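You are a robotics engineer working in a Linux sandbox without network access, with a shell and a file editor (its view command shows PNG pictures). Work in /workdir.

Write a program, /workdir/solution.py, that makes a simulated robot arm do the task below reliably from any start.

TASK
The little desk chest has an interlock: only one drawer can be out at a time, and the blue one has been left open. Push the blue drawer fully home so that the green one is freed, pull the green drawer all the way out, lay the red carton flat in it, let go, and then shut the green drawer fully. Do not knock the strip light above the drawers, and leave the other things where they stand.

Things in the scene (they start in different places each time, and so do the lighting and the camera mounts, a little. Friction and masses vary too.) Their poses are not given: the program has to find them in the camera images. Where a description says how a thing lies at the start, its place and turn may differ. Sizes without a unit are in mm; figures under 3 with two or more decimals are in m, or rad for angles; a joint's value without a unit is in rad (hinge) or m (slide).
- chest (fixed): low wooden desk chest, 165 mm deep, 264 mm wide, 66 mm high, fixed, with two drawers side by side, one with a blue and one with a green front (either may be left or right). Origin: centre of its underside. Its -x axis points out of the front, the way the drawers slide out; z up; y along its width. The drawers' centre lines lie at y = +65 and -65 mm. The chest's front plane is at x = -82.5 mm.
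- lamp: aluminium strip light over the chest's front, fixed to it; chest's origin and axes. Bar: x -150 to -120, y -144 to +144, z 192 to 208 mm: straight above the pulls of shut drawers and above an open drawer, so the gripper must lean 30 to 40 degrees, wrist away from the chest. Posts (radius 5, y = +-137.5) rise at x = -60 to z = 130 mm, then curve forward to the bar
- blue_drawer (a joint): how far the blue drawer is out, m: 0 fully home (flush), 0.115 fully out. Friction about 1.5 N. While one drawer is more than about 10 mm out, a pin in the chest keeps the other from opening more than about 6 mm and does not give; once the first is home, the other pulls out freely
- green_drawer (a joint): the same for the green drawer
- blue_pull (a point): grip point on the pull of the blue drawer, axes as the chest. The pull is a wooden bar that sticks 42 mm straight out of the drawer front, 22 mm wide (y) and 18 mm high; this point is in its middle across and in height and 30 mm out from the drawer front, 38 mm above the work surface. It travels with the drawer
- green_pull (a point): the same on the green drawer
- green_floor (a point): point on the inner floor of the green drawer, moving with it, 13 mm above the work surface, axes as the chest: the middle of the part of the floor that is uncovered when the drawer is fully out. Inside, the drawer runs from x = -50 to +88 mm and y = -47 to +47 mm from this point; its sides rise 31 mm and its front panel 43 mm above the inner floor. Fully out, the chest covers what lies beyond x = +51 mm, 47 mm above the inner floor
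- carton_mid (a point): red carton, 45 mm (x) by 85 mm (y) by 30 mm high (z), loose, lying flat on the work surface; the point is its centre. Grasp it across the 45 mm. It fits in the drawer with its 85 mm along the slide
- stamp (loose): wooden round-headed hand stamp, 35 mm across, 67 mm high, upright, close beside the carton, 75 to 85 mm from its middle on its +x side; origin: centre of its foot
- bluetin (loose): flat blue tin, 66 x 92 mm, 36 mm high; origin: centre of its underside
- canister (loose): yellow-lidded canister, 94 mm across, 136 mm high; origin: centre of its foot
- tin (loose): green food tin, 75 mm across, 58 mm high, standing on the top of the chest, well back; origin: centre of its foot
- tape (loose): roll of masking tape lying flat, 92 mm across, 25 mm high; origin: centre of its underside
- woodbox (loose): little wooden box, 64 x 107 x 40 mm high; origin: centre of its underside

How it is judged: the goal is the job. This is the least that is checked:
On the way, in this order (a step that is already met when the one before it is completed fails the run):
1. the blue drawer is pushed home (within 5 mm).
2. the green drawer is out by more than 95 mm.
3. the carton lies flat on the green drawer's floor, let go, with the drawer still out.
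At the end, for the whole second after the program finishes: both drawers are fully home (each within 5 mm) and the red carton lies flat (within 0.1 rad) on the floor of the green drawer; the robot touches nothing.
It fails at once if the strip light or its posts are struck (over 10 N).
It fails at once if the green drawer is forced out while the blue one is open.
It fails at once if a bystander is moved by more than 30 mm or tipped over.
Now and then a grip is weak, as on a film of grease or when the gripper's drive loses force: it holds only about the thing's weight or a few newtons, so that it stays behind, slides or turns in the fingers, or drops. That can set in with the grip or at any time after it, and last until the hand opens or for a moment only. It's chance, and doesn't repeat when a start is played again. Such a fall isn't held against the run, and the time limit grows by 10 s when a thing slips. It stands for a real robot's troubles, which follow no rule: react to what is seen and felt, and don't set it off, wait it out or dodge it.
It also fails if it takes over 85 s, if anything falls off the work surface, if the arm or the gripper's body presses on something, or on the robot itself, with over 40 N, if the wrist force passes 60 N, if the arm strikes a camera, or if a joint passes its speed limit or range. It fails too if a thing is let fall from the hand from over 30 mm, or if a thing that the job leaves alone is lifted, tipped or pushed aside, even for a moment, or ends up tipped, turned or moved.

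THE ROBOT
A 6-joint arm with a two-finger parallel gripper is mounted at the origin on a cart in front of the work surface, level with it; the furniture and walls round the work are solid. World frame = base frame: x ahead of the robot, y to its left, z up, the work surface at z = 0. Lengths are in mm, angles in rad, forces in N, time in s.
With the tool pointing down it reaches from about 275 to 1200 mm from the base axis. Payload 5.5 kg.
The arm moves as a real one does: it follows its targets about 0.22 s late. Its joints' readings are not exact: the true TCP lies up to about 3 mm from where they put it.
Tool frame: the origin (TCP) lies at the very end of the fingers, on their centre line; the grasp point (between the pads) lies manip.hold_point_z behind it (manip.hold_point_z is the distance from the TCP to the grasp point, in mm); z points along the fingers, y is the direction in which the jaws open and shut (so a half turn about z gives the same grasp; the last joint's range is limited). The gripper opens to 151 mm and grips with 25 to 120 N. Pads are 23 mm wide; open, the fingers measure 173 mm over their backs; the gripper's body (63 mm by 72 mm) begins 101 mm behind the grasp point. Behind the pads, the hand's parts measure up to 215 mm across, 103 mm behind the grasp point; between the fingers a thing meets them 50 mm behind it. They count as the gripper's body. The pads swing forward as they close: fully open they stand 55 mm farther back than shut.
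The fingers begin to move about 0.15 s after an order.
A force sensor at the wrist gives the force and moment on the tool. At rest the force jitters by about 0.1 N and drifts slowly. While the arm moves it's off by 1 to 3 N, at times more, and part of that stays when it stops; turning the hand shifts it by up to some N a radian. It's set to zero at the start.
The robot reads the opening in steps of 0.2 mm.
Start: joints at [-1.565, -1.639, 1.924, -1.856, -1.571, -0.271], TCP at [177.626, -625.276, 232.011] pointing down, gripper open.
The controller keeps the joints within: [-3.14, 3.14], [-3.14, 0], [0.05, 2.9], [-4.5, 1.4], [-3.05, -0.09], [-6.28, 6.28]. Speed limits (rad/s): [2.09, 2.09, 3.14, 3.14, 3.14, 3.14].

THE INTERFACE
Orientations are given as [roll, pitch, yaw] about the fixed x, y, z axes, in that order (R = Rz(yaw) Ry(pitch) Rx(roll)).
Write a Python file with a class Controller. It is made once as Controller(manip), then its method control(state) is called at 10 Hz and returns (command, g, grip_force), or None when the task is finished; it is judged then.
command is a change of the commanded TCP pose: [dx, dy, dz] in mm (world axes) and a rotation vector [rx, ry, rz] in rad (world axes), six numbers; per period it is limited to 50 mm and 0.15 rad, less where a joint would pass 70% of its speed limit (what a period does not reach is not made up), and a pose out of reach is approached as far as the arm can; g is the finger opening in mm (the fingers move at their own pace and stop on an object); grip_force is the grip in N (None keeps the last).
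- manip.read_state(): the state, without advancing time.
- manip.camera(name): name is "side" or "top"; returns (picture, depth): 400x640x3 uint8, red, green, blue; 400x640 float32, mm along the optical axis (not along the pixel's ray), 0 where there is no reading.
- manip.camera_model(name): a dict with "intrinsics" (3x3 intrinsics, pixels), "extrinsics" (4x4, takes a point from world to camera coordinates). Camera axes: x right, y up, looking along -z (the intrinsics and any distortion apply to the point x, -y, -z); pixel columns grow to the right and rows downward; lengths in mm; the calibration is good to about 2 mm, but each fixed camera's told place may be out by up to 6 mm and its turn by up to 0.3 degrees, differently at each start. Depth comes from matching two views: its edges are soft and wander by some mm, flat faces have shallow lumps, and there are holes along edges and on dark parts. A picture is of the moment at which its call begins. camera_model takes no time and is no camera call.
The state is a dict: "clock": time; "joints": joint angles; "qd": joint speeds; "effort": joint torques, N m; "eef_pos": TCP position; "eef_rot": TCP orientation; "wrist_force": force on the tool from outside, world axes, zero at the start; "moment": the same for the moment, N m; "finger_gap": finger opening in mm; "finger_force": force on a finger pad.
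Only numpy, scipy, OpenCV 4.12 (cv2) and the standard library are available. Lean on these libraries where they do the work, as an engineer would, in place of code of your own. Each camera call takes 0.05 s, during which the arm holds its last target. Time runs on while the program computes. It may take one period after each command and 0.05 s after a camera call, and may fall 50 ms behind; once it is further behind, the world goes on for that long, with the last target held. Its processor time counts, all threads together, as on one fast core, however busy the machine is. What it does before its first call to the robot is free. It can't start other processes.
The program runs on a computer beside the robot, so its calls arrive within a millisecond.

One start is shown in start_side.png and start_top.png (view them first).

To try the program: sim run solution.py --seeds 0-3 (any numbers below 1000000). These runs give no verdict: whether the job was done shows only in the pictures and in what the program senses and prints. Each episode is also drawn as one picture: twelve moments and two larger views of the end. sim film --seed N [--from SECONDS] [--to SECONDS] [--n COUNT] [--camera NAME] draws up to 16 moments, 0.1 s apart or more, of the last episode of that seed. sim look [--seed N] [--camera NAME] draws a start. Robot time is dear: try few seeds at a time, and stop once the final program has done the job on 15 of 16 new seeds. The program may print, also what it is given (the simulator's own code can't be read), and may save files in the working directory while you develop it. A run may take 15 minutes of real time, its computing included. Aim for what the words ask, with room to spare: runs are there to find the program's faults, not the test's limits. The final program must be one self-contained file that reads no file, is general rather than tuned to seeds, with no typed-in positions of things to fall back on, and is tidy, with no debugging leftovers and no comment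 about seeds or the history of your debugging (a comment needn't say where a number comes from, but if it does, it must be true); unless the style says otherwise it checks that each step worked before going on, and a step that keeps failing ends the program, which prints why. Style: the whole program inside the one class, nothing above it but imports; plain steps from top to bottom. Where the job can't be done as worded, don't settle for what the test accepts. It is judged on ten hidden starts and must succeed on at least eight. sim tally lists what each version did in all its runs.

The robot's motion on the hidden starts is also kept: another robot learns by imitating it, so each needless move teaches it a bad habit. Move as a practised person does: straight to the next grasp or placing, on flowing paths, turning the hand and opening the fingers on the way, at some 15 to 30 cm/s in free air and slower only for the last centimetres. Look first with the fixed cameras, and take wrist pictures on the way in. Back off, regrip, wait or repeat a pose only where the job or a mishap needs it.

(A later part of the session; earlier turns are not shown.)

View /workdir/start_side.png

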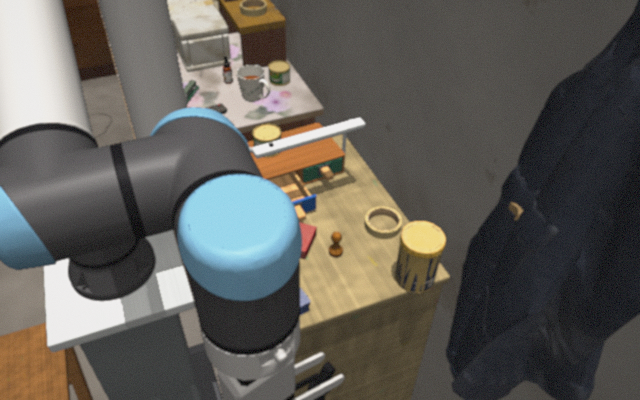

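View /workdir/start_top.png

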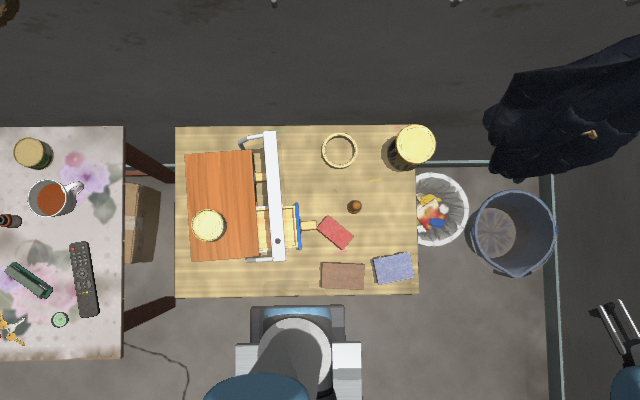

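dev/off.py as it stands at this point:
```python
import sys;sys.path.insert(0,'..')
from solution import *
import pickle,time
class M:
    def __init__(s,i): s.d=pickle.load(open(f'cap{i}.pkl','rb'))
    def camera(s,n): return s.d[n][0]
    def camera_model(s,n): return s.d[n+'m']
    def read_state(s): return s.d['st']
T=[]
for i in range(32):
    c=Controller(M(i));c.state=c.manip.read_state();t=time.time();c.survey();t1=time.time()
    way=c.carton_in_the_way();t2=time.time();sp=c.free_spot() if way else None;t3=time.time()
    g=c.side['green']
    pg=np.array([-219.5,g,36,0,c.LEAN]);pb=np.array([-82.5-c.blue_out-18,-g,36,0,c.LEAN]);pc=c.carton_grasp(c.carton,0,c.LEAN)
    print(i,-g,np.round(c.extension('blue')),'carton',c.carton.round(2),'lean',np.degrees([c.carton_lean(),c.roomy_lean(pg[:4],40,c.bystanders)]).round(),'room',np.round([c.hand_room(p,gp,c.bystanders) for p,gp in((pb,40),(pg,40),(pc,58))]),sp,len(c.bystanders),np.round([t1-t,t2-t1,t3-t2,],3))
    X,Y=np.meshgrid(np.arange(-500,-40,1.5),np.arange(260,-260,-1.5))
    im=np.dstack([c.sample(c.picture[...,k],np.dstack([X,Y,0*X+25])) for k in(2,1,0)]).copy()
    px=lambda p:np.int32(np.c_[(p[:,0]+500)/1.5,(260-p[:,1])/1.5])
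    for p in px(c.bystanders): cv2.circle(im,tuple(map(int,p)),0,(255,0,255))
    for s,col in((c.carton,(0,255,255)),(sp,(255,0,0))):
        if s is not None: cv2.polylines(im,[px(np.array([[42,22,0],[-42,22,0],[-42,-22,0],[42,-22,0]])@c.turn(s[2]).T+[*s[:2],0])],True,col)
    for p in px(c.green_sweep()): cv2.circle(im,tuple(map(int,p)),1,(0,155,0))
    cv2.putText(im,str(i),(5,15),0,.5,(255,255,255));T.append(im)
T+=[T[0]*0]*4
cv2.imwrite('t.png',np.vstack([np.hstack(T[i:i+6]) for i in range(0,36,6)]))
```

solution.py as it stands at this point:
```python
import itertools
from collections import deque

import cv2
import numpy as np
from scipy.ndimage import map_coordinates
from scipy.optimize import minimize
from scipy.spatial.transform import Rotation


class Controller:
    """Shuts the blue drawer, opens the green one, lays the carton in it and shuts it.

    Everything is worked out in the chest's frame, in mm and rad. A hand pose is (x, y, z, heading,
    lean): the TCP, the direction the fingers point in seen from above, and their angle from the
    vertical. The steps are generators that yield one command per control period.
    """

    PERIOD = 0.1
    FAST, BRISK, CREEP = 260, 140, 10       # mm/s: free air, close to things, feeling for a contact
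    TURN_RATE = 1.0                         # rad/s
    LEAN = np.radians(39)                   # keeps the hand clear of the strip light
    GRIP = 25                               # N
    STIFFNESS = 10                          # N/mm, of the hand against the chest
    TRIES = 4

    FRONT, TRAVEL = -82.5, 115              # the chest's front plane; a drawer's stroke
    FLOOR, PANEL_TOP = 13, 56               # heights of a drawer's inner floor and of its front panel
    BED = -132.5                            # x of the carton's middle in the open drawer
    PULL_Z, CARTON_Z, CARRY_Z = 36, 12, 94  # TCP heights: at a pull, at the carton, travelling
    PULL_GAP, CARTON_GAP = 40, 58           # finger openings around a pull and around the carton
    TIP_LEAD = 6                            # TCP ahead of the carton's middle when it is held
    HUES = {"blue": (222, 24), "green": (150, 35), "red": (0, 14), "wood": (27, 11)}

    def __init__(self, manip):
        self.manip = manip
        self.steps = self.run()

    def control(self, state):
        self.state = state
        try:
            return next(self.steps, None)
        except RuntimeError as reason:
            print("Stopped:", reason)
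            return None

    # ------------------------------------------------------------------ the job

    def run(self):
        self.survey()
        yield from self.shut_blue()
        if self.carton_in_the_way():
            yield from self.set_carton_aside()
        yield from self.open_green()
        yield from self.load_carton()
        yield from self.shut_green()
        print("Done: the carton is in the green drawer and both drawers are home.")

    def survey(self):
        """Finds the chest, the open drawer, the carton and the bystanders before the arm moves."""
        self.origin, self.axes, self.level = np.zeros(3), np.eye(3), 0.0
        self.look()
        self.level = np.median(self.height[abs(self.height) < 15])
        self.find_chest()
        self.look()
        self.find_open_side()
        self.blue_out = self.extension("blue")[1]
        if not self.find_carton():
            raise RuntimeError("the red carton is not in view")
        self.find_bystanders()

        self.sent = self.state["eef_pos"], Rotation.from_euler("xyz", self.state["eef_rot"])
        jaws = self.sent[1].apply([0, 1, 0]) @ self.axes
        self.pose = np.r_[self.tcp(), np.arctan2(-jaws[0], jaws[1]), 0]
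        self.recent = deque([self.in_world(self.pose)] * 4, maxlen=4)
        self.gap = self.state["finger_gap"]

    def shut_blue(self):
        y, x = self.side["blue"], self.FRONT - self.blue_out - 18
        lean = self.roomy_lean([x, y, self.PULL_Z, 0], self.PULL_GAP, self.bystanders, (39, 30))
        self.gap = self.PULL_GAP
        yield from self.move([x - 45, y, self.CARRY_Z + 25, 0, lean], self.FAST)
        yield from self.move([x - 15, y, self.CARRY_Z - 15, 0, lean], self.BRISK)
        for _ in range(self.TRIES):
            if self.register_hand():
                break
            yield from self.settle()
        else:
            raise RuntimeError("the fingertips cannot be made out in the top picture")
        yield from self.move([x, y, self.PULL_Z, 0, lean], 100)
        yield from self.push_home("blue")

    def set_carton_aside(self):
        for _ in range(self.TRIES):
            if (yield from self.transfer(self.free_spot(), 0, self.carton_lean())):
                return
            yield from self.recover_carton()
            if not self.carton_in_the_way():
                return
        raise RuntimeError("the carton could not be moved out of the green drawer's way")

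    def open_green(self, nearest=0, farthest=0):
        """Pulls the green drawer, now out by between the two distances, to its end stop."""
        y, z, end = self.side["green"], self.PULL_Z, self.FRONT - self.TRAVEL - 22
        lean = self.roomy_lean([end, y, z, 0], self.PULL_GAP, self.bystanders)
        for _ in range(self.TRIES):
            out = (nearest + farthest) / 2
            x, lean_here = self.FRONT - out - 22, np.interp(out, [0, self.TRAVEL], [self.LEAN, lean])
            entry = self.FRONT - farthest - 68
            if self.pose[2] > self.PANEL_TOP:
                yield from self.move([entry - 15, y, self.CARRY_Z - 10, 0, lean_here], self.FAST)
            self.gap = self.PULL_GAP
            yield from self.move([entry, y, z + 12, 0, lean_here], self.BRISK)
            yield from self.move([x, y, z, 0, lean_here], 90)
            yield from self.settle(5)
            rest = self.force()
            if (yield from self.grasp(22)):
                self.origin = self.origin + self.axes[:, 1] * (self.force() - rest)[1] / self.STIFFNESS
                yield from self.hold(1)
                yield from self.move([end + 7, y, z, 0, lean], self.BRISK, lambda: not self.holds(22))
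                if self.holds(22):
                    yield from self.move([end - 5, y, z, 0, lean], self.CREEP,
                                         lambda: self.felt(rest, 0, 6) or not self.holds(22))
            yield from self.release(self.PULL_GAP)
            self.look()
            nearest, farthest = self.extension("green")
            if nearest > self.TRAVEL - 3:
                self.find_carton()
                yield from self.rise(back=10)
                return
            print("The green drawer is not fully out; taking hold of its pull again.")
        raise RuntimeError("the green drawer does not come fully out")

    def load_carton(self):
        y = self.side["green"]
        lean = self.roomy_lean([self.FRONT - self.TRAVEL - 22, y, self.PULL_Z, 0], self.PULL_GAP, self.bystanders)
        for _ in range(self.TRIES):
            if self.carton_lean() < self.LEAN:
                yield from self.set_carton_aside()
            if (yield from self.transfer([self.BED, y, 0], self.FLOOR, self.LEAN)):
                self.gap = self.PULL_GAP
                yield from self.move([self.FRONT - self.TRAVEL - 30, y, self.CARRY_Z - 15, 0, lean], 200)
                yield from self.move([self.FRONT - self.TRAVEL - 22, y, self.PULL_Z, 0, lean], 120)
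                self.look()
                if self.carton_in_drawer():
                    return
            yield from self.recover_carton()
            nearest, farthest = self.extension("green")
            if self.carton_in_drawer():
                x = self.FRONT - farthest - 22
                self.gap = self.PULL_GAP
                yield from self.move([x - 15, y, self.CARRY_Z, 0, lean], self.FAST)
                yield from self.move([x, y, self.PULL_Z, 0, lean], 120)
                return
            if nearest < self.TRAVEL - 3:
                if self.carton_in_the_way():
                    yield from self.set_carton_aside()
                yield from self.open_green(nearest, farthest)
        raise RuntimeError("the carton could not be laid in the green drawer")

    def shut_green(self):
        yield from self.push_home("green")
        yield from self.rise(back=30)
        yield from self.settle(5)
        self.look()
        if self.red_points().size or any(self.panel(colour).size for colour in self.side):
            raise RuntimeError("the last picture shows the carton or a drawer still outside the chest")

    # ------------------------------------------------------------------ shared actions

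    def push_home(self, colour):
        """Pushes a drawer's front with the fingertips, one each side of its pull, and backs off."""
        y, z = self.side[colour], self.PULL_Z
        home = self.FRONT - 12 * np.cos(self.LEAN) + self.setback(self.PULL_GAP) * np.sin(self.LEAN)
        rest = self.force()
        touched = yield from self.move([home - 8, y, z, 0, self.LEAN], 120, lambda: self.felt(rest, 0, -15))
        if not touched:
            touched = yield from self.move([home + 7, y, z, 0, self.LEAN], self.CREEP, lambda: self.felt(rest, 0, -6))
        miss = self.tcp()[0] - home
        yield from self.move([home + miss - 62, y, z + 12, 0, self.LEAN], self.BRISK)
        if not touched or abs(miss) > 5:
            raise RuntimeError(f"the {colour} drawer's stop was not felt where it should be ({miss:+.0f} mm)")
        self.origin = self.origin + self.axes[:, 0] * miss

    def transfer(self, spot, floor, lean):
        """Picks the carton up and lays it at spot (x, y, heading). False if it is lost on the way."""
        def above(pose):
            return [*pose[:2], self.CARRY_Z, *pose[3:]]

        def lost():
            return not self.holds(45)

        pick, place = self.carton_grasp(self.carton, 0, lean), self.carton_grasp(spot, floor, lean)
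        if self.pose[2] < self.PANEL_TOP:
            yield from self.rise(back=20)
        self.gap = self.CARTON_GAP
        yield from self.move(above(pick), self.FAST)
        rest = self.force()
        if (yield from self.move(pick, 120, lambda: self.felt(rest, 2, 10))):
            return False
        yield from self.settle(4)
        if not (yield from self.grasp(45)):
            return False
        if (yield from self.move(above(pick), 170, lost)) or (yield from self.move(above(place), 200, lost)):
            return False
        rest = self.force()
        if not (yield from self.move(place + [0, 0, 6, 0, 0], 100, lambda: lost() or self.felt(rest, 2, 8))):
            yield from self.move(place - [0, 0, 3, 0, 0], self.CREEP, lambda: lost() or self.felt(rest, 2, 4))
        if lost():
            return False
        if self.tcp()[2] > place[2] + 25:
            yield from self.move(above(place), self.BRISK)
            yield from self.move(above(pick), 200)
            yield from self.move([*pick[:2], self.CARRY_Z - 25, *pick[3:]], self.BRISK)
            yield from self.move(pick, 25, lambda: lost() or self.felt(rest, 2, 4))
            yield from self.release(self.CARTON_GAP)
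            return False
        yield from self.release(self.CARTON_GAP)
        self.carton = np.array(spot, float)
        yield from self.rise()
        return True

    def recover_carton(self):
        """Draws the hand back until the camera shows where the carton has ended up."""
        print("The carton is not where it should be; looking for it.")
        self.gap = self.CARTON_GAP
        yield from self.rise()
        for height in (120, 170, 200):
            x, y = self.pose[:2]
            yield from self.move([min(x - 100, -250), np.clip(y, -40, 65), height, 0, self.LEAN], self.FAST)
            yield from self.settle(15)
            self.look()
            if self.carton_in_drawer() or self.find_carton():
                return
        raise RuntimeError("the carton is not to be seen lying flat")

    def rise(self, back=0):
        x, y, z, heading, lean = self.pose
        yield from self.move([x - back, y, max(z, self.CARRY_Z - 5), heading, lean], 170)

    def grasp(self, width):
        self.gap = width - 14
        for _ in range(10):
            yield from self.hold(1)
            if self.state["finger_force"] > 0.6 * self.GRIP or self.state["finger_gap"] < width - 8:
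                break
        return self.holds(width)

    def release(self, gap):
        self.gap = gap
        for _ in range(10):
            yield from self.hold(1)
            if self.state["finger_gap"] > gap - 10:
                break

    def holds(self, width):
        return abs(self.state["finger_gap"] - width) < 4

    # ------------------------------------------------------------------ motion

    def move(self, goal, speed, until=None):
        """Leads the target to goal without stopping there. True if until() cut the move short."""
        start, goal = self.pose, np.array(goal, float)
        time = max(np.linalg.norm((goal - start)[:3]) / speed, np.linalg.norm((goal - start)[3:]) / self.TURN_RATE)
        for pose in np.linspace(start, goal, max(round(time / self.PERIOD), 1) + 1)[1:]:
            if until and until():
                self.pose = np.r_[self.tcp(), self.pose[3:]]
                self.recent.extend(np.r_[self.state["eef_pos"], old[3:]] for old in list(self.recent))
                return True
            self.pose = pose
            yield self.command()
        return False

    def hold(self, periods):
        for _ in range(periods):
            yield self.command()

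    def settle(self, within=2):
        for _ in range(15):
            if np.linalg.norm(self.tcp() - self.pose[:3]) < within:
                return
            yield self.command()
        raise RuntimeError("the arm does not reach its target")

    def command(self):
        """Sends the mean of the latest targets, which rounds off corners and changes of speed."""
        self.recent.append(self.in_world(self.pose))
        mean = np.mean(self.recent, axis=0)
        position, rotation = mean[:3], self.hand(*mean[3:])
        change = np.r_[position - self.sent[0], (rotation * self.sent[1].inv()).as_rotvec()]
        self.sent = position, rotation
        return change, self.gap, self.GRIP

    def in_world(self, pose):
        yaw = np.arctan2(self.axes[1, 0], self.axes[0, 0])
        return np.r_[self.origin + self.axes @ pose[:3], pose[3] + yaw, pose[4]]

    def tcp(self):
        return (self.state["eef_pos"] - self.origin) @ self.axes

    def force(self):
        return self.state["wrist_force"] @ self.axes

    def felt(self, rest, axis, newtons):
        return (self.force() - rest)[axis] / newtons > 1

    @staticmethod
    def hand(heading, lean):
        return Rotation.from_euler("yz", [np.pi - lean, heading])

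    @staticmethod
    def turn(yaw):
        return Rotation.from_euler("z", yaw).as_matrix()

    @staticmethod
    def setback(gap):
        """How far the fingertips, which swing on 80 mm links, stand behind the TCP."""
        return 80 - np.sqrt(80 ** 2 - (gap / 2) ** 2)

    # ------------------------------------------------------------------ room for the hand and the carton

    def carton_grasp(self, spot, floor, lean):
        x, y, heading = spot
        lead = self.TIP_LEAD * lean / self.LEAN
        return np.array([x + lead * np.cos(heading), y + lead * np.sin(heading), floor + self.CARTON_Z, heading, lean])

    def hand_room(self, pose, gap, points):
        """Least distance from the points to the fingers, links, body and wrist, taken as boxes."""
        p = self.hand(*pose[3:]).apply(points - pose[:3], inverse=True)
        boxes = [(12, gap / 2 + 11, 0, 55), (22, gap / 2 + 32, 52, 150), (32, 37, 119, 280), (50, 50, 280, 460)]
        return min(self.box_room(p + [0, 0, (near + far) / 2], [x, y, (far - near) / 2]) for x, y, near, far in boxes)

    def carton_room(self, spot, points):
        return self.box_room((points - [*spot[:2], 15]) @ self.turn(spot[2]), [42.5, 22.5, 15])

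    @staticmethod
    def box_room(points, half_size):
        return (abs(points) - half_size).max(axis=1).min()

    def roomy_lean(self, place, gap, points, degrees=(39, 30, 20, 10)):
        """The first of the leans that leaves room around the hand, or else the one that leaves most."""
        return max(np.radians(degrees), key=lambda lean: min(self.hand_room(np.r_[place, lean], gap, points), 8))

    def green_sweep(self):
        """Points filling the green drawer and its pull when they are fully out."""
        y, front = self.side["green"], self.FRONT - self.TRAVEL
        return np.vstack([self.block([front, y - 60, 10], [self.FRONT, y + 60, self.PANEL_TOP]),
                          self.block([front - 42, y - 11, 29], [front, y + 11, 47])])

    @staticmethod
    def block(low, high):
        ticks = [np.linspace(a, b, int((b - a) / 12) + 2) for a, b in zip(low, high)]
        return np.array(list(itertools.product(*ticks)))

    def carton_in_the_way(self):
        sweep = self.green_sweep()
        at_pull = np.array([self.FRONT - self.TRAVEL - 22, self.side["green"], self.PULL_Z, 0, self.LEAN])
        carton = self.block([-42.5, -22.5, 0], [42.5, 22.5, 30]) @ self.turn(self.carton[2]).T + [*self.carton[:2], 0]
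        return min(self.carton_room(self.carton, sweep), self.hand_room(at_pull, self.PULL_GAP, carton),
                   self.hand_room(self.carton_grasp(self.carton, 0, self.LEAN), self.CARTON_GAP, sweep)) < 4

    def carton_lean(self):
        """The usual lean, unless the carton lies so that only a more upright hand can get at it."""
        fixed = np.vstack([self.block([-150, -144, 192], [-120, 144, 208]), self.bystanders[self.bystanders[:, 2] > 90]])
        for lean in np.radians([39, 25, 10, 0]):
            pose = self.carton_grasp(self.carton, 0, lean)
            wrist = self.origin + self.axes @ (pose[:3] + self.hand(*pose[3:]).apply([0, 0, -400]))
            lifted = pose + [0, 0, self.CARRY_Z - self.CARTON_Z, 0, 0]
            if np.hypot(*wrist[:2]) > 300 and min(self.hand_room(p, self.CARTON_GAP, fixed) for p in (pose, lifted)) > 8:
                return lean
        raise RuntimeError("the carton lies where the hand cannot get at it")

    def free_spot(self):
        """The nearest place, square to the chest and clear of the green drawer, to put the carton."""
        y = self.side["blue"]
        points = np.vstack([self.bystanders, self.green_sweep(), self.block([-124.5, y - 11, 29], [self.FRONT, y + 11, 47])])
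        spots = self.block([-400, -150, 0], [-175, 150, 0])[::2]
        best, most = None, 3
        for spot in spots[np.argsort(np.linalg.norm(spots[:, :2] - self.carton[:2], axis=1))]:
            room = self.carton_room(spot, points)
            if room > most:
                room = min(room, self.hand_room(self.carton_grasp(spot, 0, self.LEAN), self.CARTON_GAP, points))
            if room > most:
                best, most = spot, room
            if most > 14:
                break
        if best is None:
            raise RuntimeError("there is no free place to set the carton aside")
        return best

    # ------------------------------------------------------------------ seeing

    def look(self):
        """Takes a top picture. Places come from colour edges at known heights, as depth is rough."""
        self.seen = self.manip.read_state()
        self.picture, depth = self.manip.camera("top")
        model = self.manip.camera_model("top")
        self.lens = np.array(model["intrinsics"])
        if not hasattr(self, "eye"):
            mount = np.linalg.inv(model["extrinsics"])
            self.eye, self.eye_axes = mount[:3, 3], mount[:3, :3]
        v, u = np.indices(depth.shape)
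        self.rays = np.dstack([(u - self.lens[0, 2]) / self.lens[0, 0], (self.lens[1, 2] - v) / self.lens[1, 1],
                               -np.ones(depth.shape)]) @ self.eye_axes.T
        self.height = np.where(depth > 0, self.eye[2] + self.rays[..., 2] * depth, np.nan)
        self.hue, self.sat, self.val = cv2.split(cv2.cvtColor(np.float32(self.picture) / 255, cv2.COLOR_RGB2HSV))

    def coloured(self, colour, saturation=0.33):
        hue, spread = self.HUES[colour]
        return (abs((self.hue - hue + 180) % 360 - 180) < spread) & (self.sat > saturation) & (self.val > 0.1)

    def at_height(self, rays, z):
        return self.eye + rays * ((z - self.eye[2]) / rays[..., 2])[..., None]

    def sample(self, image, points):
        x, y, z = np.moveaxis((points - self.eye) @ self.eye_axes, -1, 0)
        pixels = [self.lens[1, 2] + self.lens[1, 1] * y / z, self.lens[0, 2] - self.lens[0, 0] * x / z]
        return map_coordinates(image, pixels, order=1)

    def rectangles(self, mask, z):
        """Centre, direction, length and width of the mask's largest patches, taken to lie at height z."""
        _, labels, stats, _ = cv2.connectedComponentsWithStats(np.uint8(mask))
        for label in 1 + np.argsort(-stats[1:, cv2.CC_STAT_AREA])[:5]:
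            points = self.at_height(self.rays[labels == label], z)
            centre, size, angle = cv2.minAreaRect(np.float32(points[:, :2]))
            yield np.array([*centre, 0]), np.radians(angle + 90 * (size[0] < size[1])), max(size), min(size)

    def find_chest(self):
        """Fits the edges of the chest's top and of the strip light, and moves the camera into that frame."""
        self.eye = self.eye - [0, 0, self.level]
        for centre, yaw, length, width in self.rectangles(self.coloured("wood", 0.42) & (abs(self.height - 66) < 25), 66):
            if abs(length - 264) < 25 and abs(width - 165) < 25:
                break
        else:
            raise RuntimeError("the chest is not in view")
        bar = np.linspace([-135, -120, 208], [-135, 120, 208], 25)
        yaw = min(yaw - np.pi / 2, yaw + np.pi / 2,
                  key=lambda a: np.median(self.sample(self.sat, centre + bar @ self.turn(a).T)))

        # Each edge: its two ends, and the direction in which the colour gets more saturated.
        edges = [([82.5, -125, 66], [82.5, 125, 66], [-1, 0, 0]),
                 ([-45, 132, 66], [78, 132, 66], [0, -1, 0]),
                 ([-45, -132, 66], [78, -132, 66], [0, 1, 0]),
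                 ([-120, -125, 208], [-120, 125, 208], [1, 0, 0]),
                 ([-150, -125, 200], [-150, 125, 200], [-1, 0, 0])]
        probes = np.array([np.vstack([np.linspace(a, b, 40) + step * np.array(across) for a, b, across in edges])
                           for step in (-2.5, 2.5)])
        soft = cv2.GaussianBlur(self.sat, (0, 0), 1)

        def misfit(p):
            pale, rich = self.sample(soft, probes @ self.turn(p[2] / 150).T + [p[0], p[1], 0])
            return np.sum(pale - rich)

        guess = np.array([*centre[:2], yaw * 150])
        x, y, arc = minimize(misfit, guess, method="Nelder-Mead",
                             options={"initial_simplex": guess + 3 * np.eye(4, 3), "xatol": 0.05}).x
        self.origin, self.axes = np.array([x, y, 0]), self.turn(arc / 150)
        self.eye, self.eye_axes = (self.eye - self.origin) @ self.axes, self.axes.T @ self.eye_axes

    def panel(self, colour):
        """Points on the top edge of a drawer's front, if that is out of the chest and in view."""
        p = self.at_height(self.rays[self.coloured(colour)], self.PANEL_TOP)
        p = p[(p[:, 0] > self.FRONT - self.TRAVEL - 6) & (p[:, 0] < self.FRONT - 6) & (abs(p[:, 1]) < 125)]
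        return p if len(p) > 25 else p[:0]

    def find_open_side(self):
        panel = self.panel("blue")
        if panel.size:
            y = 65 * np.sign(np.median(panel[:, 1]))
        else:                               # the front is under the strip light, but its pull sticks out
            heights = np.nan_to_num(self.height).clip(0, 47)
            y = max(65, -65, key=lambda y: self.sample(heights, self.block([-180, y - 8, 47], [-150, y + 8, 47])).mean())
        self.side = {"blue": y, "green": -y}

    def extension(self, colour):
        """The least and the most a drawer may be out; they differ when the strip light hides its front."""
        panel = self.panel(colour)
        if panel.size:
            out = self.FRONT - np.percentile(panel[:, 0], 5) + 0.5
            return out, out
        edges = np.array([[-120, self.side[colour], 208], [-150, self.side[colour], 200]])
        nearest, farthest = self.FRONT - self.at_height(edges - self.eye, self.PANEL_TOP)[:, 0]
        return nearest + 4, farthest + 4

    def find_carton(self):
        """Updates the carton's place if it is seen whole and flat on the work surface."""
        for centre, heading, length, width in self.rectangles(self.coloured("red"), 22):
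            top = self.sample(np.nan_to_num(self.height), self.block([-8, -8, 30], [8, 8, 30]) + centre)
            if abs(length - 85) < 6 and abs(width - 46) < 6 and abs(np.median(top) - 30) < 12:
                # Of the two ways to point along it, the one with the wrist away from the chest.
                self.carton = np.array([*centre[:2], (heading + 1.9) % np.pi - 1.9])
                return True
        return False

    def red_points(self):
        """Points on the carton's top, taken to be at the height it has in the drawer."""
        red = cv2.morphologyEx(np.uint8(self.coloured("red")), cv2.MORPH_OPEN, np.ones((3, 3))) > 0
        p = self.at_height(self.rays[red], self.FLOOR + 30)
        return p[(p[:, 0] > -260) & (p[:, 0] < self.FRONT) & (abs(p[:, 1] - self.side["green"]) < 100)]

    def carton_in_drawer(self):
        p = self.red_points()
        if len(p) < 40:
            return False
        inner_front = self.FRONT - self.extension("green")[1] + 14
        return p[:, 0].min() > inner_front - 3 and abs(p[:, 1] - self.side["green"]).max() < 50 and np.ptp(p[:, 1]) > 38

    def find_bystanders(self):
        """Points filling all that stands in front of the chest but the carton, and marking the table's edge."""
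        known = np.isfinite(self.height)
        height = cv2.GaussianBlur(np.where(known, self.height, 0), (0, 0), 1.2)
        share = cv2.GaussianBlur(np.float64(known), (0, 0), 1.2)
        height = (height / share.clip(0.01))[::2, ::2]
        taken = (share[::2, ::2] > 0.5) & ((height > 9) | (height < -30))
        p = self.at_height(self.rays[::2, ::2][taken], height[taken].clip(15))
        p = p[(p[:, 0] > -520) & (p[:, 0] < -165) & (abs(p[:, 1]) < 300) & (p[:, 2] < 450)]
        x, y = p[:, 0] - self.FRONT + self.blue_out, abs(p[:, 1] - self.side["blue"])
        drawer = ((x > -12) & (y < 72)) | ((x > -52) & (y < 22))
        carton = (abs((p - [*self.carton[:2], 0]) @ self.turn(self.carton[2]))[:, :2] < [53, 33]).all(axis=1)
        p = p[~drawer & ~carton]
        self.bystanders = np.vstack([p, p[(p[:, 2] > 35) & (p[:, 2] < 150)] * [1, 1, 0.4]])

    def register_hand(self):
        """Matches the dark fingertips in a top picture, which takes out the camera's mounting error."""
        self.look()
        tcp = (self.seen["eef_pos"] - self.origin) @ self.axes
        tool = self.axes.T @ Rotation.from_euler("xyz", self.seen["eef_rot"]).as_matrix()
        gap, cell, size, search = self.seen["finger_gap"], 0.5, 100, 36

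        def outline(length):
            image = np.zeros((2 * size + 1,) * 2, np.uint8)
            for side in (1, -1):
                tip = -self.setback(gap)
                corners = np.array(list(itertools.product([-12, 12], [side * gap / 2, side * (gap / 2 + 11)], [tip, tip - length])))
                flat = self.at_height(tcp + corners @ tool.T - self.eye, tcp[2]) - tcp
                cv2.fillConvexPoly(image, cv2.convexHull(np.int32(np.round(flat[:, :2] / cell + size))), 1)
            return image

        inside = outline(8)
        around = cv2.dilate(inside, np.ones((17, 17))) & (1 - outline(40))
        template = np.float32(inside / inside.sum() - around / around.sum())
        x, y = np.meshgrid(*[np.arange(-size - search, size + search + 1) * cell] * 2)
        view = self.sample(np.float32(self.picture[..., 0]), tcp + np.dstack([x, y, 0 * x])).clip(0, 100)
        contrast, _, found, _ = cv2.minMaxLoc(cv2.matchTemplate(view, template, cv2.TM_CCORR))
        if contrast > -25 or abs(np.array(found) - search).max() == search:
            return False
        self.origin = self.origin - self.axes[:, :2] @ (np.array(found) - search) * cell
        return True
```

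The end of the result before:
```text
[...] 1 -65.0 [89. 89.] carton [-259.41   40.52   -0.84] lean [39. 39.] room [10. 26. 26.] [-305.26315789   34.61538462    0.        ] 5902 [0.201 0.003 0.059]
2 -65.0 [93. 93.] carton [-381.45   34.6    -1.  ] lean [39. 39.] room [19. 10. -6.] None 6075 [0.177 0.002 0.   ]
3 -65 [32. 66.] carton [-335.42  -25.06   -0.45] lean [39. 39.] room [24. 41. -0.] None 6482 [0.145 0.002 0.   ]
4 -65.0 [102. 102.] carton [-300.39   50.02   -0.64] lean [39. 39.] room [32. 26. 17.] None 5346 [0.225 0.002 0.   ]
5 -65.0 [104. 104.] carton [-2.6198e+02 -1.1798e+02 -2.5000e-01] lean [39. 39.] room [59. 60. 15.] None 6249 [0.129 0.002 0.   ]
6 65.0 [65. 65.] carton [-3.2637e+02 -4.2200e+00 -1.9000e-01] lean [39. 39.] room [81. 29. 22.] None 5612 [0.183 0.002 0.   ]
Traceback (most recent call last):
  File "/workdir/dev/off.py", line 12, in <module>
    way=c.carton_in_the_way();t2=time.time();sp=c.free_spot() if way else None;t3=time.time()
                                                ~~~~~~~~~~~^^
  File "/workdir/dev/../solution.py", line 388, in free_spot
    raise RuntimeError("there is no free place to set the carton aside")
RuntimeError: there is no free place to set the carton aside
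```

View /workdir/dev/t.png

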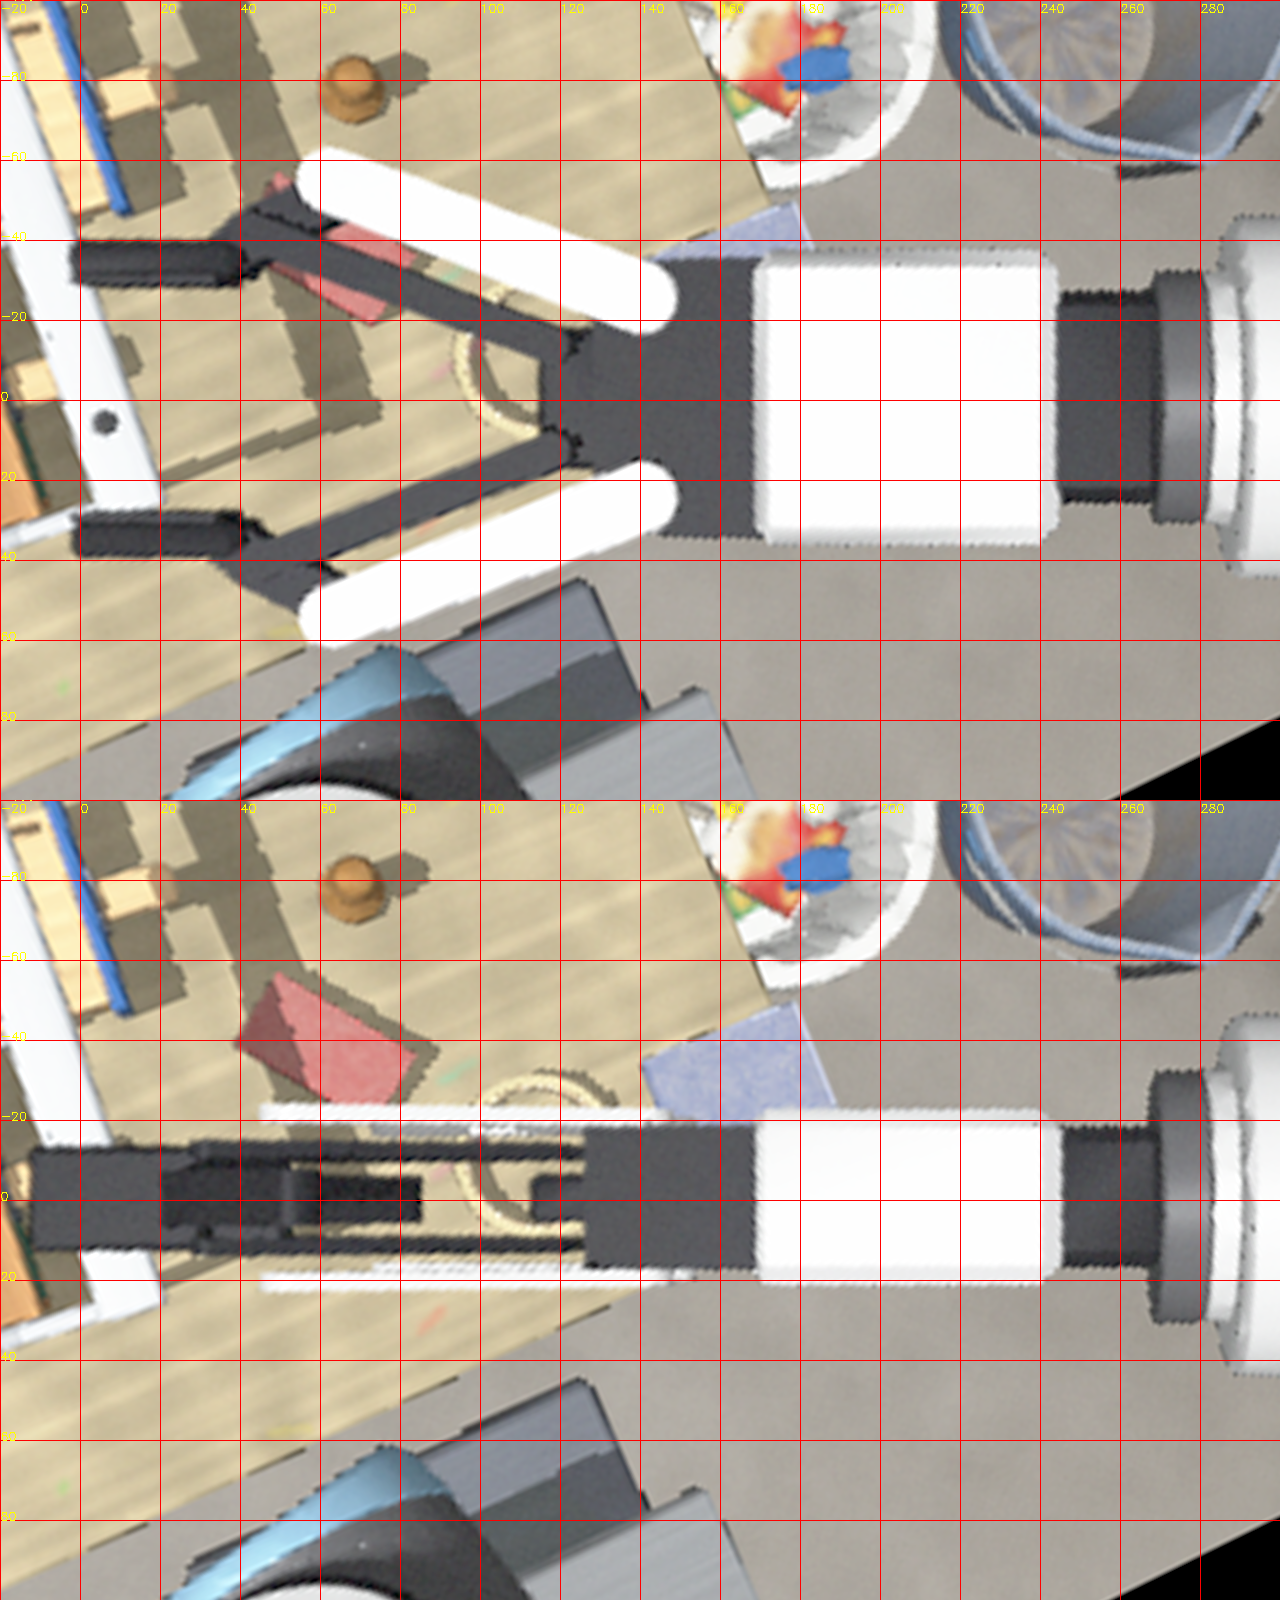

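```bash
cd /workdir/dev; python3 - <<'E'
s=open('off.py').read()
s=s.replace("sp=c.free_spot() if way else None;t3=time.time()","sp=None\n    try: sp=c.free_spot() if way else None\n    except RuntimeError: print('NOSPOT')\n    t3=time.time()").replace("T=[]","T=[];np.set_printoptions(suppress=True,precision=2)")
open('off.py','w').write(s)
E
python3 off.py
```

View /workdir/dev/t.png

```text
0 -65.0 [72. 72.] carton [-325.37   82.2    -0.64] lean [39. 39.] room [10. 10.  1.] None 5470 [0.22 0.   0.  ]
1 -65.0 [89. 89.] carton [-259.41   40.52   -0.84] lean [39. 39.] room [10. 26. 26.] [-305.26   34.62    0.  ] 5902 [0.17 0.   0.05]
2 -65.0 [93. 93.] carton [-381.45   34.6    -1.  ] lean [39. 39.] room [19. 10. -6.] None 6075 [0.16 0.   0.  ]
3 -65 [32. 66.] carton [-335.42  -25.06   -0.45] lean [39. 39.] room [24. 41. -0.] None 6482 [0.15 0.   0.  ]
4 -65.0 [102. 102.] carton [-300.39   50.02   -0.64] lean [39. 39.] room [32. 26. 17.] None 5346 [0.19 0.   0.  ]
5 -65.0 [104. 104.] carton [-261.98 -117.98   -0.25] lean [39. 39.] room [59. 60. 15.] None 6249 [0.12 0.   0.  ]
6 65.0 [65. 65.] carton [-326.37   -4.22   -0.19] lean [39. 39.] room [81. 29. 22.] None 5612 [0.13 0.   0.  ]
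NOSPOT
7 -65.0 [111. 111.] carton [-266.89   50.76   -0.45] lean [39. 39.] room [10. 21. -5.] None 6699 [0.16 0.   0.58]
8 65.0 [77. 77.] carton [-225.02  -95.34   -0.27] lean [39. 39.] room [52. 23.  5.] [-198.68   69.23    0.  ] 6154 [0.18 0.   0.34]
9 -65.0 [101. 101.] carton [-343.68  -12.7    -0.67] lean [39. 39.] room [10. 10. 10.] None 7009 [0.17 0.   0.  ]
Traceback (most recent call last):
  File "/workdir/dev/off.py", line 11, in <module>
    c=Controller(M(i));c.state=c.manip.read_state();t=time.time();c.survey();t1=time.time()
                                                                  ~~~~~~~~^^
  File "/workdir/dev/../solution.py", line 69, in survey
    raise RuntimeError("the red carton is not in view")
RuntimeError: the red carton is not in view
```

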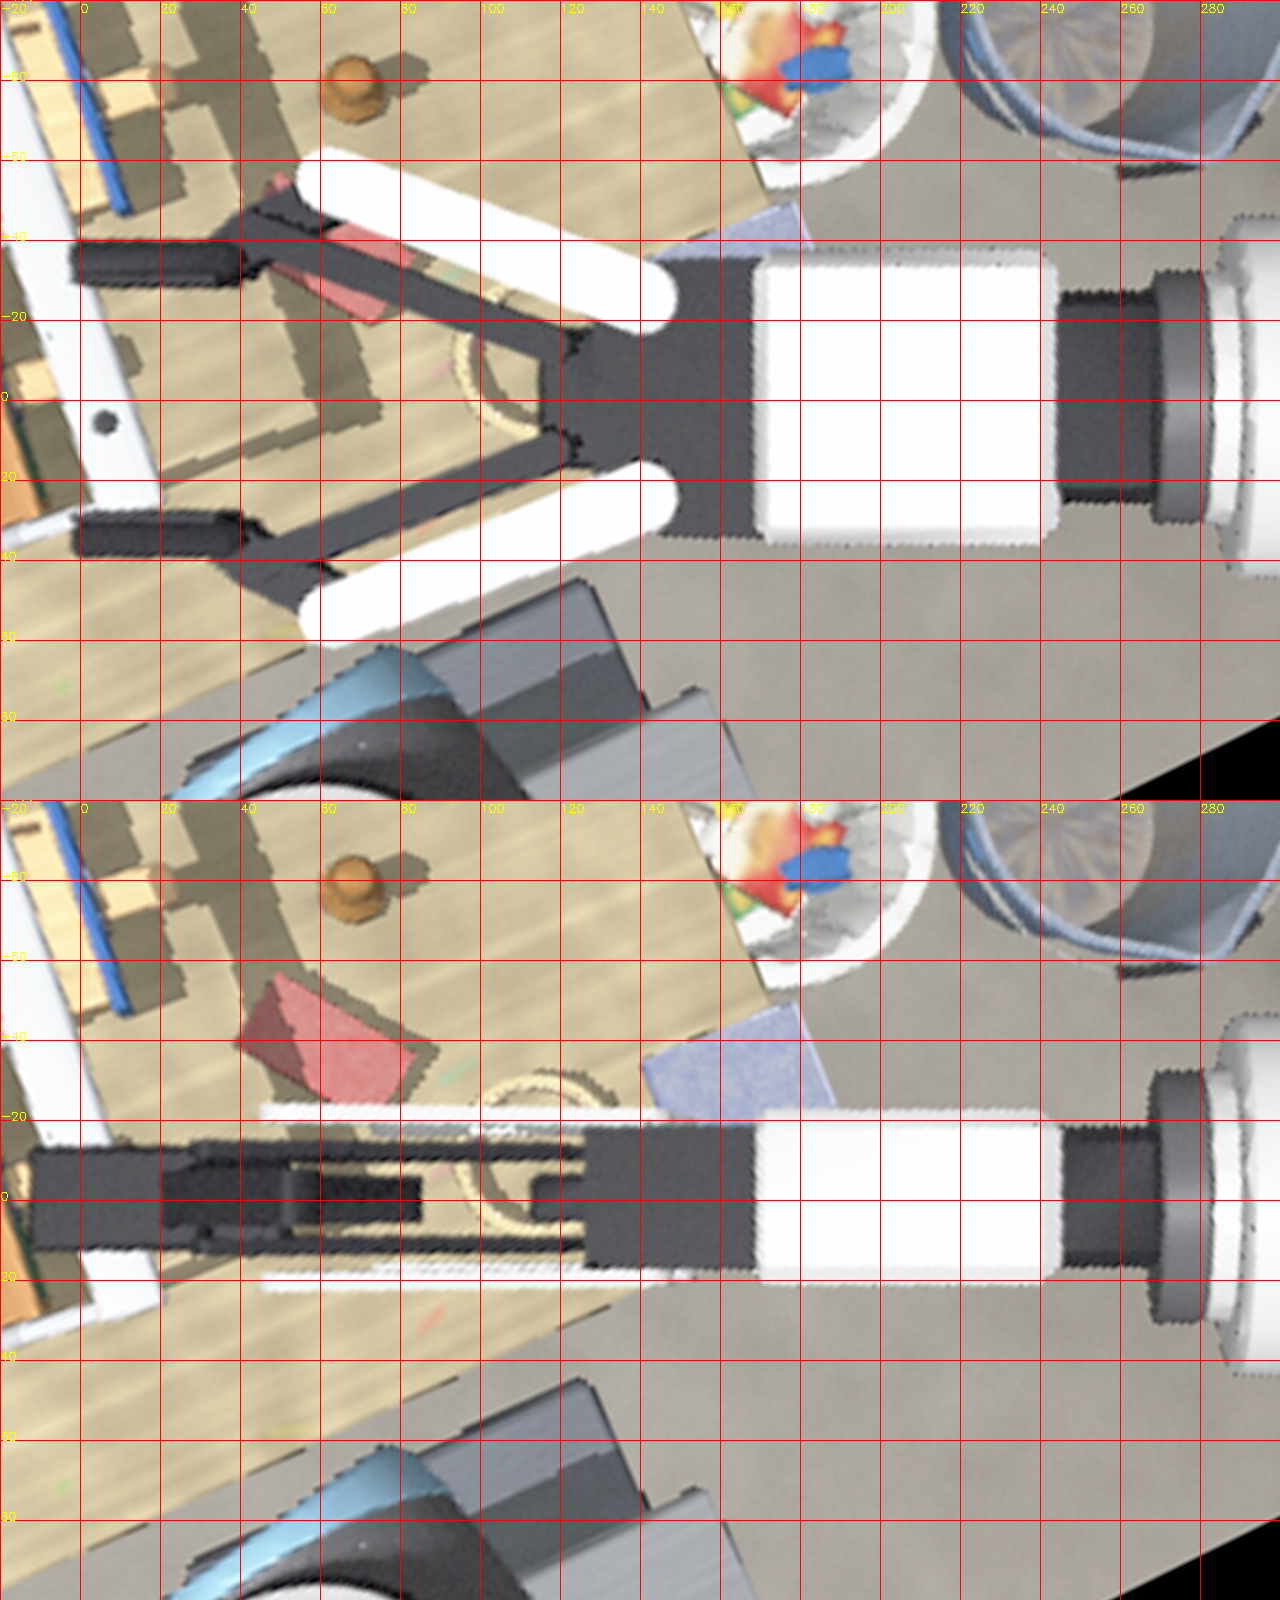

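```bash
cd /workdir; python3 - <<'E'
s=open('solution.py').read()
def rep(a,b):
    global s
    assert s.count(a)==1,a
    s=s.replace(a,b)
rep('''        self.origin, self.axes, self.level = np.zeros(3), np.eye(3), 0.0
        self.look()
        self.level = np.median(self.height[abs(self.height) < 15])
        self.find_chest()
        self.look()
''','''        self.mount_camera()
        self.look()
        self.find_chest()
        self.level_heights()
''')
rep('''    def look(self):
        """Takes a top picture. Places come from colour edges at known heights, as depth is rough."""
        self.seen = self.manip.read_state()
        self.picture, depth = self.manip.camera("top")
        model = self.manip.camera_model("top")
        self.lens = np.array(model["intrinsics"])
        if not hasattr(self, "eye"):
            mount = np.linalg.inv(model["extrinsics"])
            self.eye, self.eye_axes = mount[:3, 3], mount[:3, :3]
        v, u = np.indices(depth.shape)
        self.rays = np.dstack([(u - self.lens[0, 2]) / self.lens[0, 0], (self.lens[1, 2] - v) / self.lens[1, 1],
                               -np.ones(depth.shape)]) @ self.eye_axes.T
        self.height = np.where(depth > 0, self.eye[2] + self.rays[..., 2] * depth, np.nan)
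''','''    def mount_camera(self):
        model = self.manip.camera_model("top")
        self.lens, mount = np.array(model["intrinsics"]), np.linalg.inv(model["extrinsics"])
        self.eye, self.eye_axes, self.level = mount[:3, 3], mount[:3, :3], 0
        v, u = np.indices((400, 640))
        self.rays = np.dstack([(u - self.lens[0, 2]) / self.lens[0, 0], (self.lens[1, 2] - v) / self.lens[1, 1],
                               -np.ones(u.shape)]) @ self.eye_axes.T

    def look(self):
        """Takes a top picture. Places come from colour edges at known heights, as depth is rough."""
        self.seen = self.manip.read_state()
        self.picture, depth = self.manip.camera("top")
        self.height = np.where(depth > 0, self.eye[2] + self.rays[..., 2] * depth - self.level, np.nan)
''')
rep('''        self.eye = self.eye - [0, 0, self.level]
''','')
rep('''self.axes.T @ self.eye_axes
''','''self.axes.T @ self.eye_axes
        self.rays = self.rays @ self.axes

    def level_heights(self):
        """Fits a plane to the work surface in front of the chest, and measures heights from that."""
        p = self.at_height(self.rays, 0)
        p[..., 2] = 1
        self.before_chest = (p[..., 0] > -560) & (p[..., 0] < self.FRONT) & (abs(p[..., 1]) < 300)
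        p, heights = p, self.height[self.before_chest]
        plane = np.zeros(3)
        for band in (18, 12, 9):
            near = abs(heights - p[self.before_chest] @ plane) < band
            plane = np.linalg.lstsq(p[self.before_chest][near], heights[near])[0]
        self.level = p @ plane
        self.height = self.height - self.level
'''.replace("p, heights = p, self","heights = self"))
rep('self.rectangles(self.coloured("red"), 22)','self.rectangles(self.coloured("red") & self.before_chest & ~(self.height < -40), 22)')
open('solution.py','w').write(s)
E
cd dev; rm t.png; python3 off.py
```

```text
0 -65.0 [72. 72.] carton [-325.24   82.16   -0.64] lean [39. 39.] room [10. 46.  3.] None 5268 [0.2 0.  0. ]
1 -65.0 [89. 89.] carton [-259.29   40.52   -0.84] lean [39. 39.] room [22. 44. 27.] [-305.26   34.62    0.  ] 5803 [0.19 0.   0.05]
2 -65.0 [93. 93.] carton [-381.98   34.5    -1.  ] lean [39. 39.] room [19. 11. -6.] None 5881 [0.17 0.   0.  ]
3 -65 [32. 66.] carton [-335.23  -25.12   -0.45] lean [39. 39.] room [24. 44.  5.] None 6404 [0.19 0.   0.  ]
4 -65.0 [101. 101.] carton [-299.81   49.58   -0.63] lean [39. 39.] room [32. 26. 18.] None 5440 [0.13 0.   0.  ]
5 -65.0 [104. 104.] carton [-261.29 -117.67   -0.25] lean [39. 39.] room [58. 59. 15.] None 6306 [0.09 0.   0.  ]
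6 65.0 [65. 65.] carton [-325.94   -3.99   -0.19] lean [39. 39.] room [80. 29. 22.] None 5588 [0.14 0.   0.  ]
7 -65.0 [111. 111.] carton [-267.05   50.86   -0.45] lean [39. 39.] room [16. 32.  9.] [-305.26   46.15    0.  ] 5478 [0.14 0.   0.03]
8 65.0 [77. 77.] carton [-225.21  -95.46   -0.27] lean [39. 39.] room [64. 49. 23.] [-281.58 -115.38    0.  ] 5869 [0.14 0.   0.06]
9 -65.0 [101. 101.] carton [-343.69  -12.76   -0.67] lean [39. 39.] room [12. 33. 25.] None 6361 [0.13 0.   0.  ]
10 -65.0 [85. 85.] carton [-303.18  -96.34    0.19] lean [25. 39.] room [ 46.  23. -10.] None 5926 [0.14 0.   0.  ]
11 -65.0 [98. 98.] carton [-309.19   35.75   -0.39] lean [39. 39.] room [10. 18. 11.] None 5759 [0.13 0.   0.  ]
12 65.0 [100. 100.] carton [-295.84  -43.57   -0.9 ] lean [39. 39.] room [41. 54. -5.] None 5561 [0.15 0.   0.  ]
13 65.0 [112. 112.] carton [-246.18  -48.21   -0.3 ] lean [39. 39.] room [35. 22. 27.] [-257.89   11.54    0.  ] 6588 [0.13 0.   0.07]
14 -65.0 [80. 80.] carton [-266.38  -27.81   -0.22] lean [39. 39.] room [42. 37. 19.] None 5535 [0.16 0.   0.  ]
15 -65.0 [80. 80.] carton [-275.29   -5.91   -0.63] lean [39. 39.] room [10. 34. 12.] None 5728 [0.19 0.   0.  ]
16 -65.0 [89. 89.] carton [-248.88   23.17   -0.4 ] lean [39. 39.] room [20. 35. 22.] [-281.58   11.54    0.  ] 5963 [0.2  0.   0.03]
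17 65.0 [102. 102.] carton [-275.51  -43.17   -0.18] lean [39. 39.] room [49. 11. 24.] [-269.74  -11.54    0.  ] 5363 [0.17 0.   0.02]
18 65 [35. 69.] carton [-354.05   74.34   -0.46] lean [39. 39.] room [53. 17. 15.] None 5258 [0.16 0.   0.  ]
19 -65.0 [69. 69.] carton [-356.58   93.01   -0.58] lean [39. 39.] room [19. 49.  5.] None 4804 [0.15 0.   0.  ]
20 65.0 [80. 80.] carton [-303.    -47.77   -0.52] lean [39. 39.] room [14. 40. 23.] None 5157 [0.16 0.   0.  ]
21 65.0 [97. 97.] carton [-288.26   71.42   -0.42] lean [39. 39.] room [40. 16. 26.] None 5469 [0.14 0.   0.  ]
22 -65 [32. 66.] carton [-267.86  -57.25   -0.22] lean [39. 39.] room [41. 25. 22.] None 6227 [0.16 0.   0.  ]
23 65.0 [95. 95.] carton [-292.41   71.55   -0.5 ] lean [39. 39.] room [18. 17. 17.] None 6192 [0.14 0.   0.  ]
24 65.0 [88. 88.] carton [-319.17   19.39   -0.68] lean [39. 39.] room [24. 29. 31.] None 5880 [0.15 0.   0.  ]
25 -65.0 [101. 101.] carton [-372.63   78.4    -1.03] lean [39. 39.] room [45. 53. 23.] None 4981 [0.13 0.   0.  ]
26 -65.0 [66. 66.] carton [-373.44  -30.46   -0.88] lean [39. 39.] room [ 7. 46. 17.] None 6218 [0.14 0.   0.  ]
27 65.0 [107. 107.] carton [-258.01  -32.37   -0.17] lean [39. 39.] room [43.  9. 21.] [-269.74  -11.54    0.  ] 5783 [0.15 0.   0.01]
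28 65.0 [81. 81.] carton [-314.06   99.92   -0.81] lean [39. 39.] room [44. 30.  3.] None 5535 [0.16 0.   0.  ]
29 65.0 [80. 80.] carton [-235.59  -68.7    -0.76] lean [39. 39.] room [26. 15. 18.] [-257.89   11.54    0.  ] 6176 [0.16 0.   0.12]
30 65.0 [91. 91.] carton [-299.42   46.68   -0.14] lean [39. 10.] room [36.  3. 16.] None 6000 [0.14 0.   0.  ]
31 -65.0 [111. 111.] carton [-329.08   29.96   -1.35] lean [39. 39.] room [35. 23. 23.] None 5418 [0.13 0.   0.  ]
```

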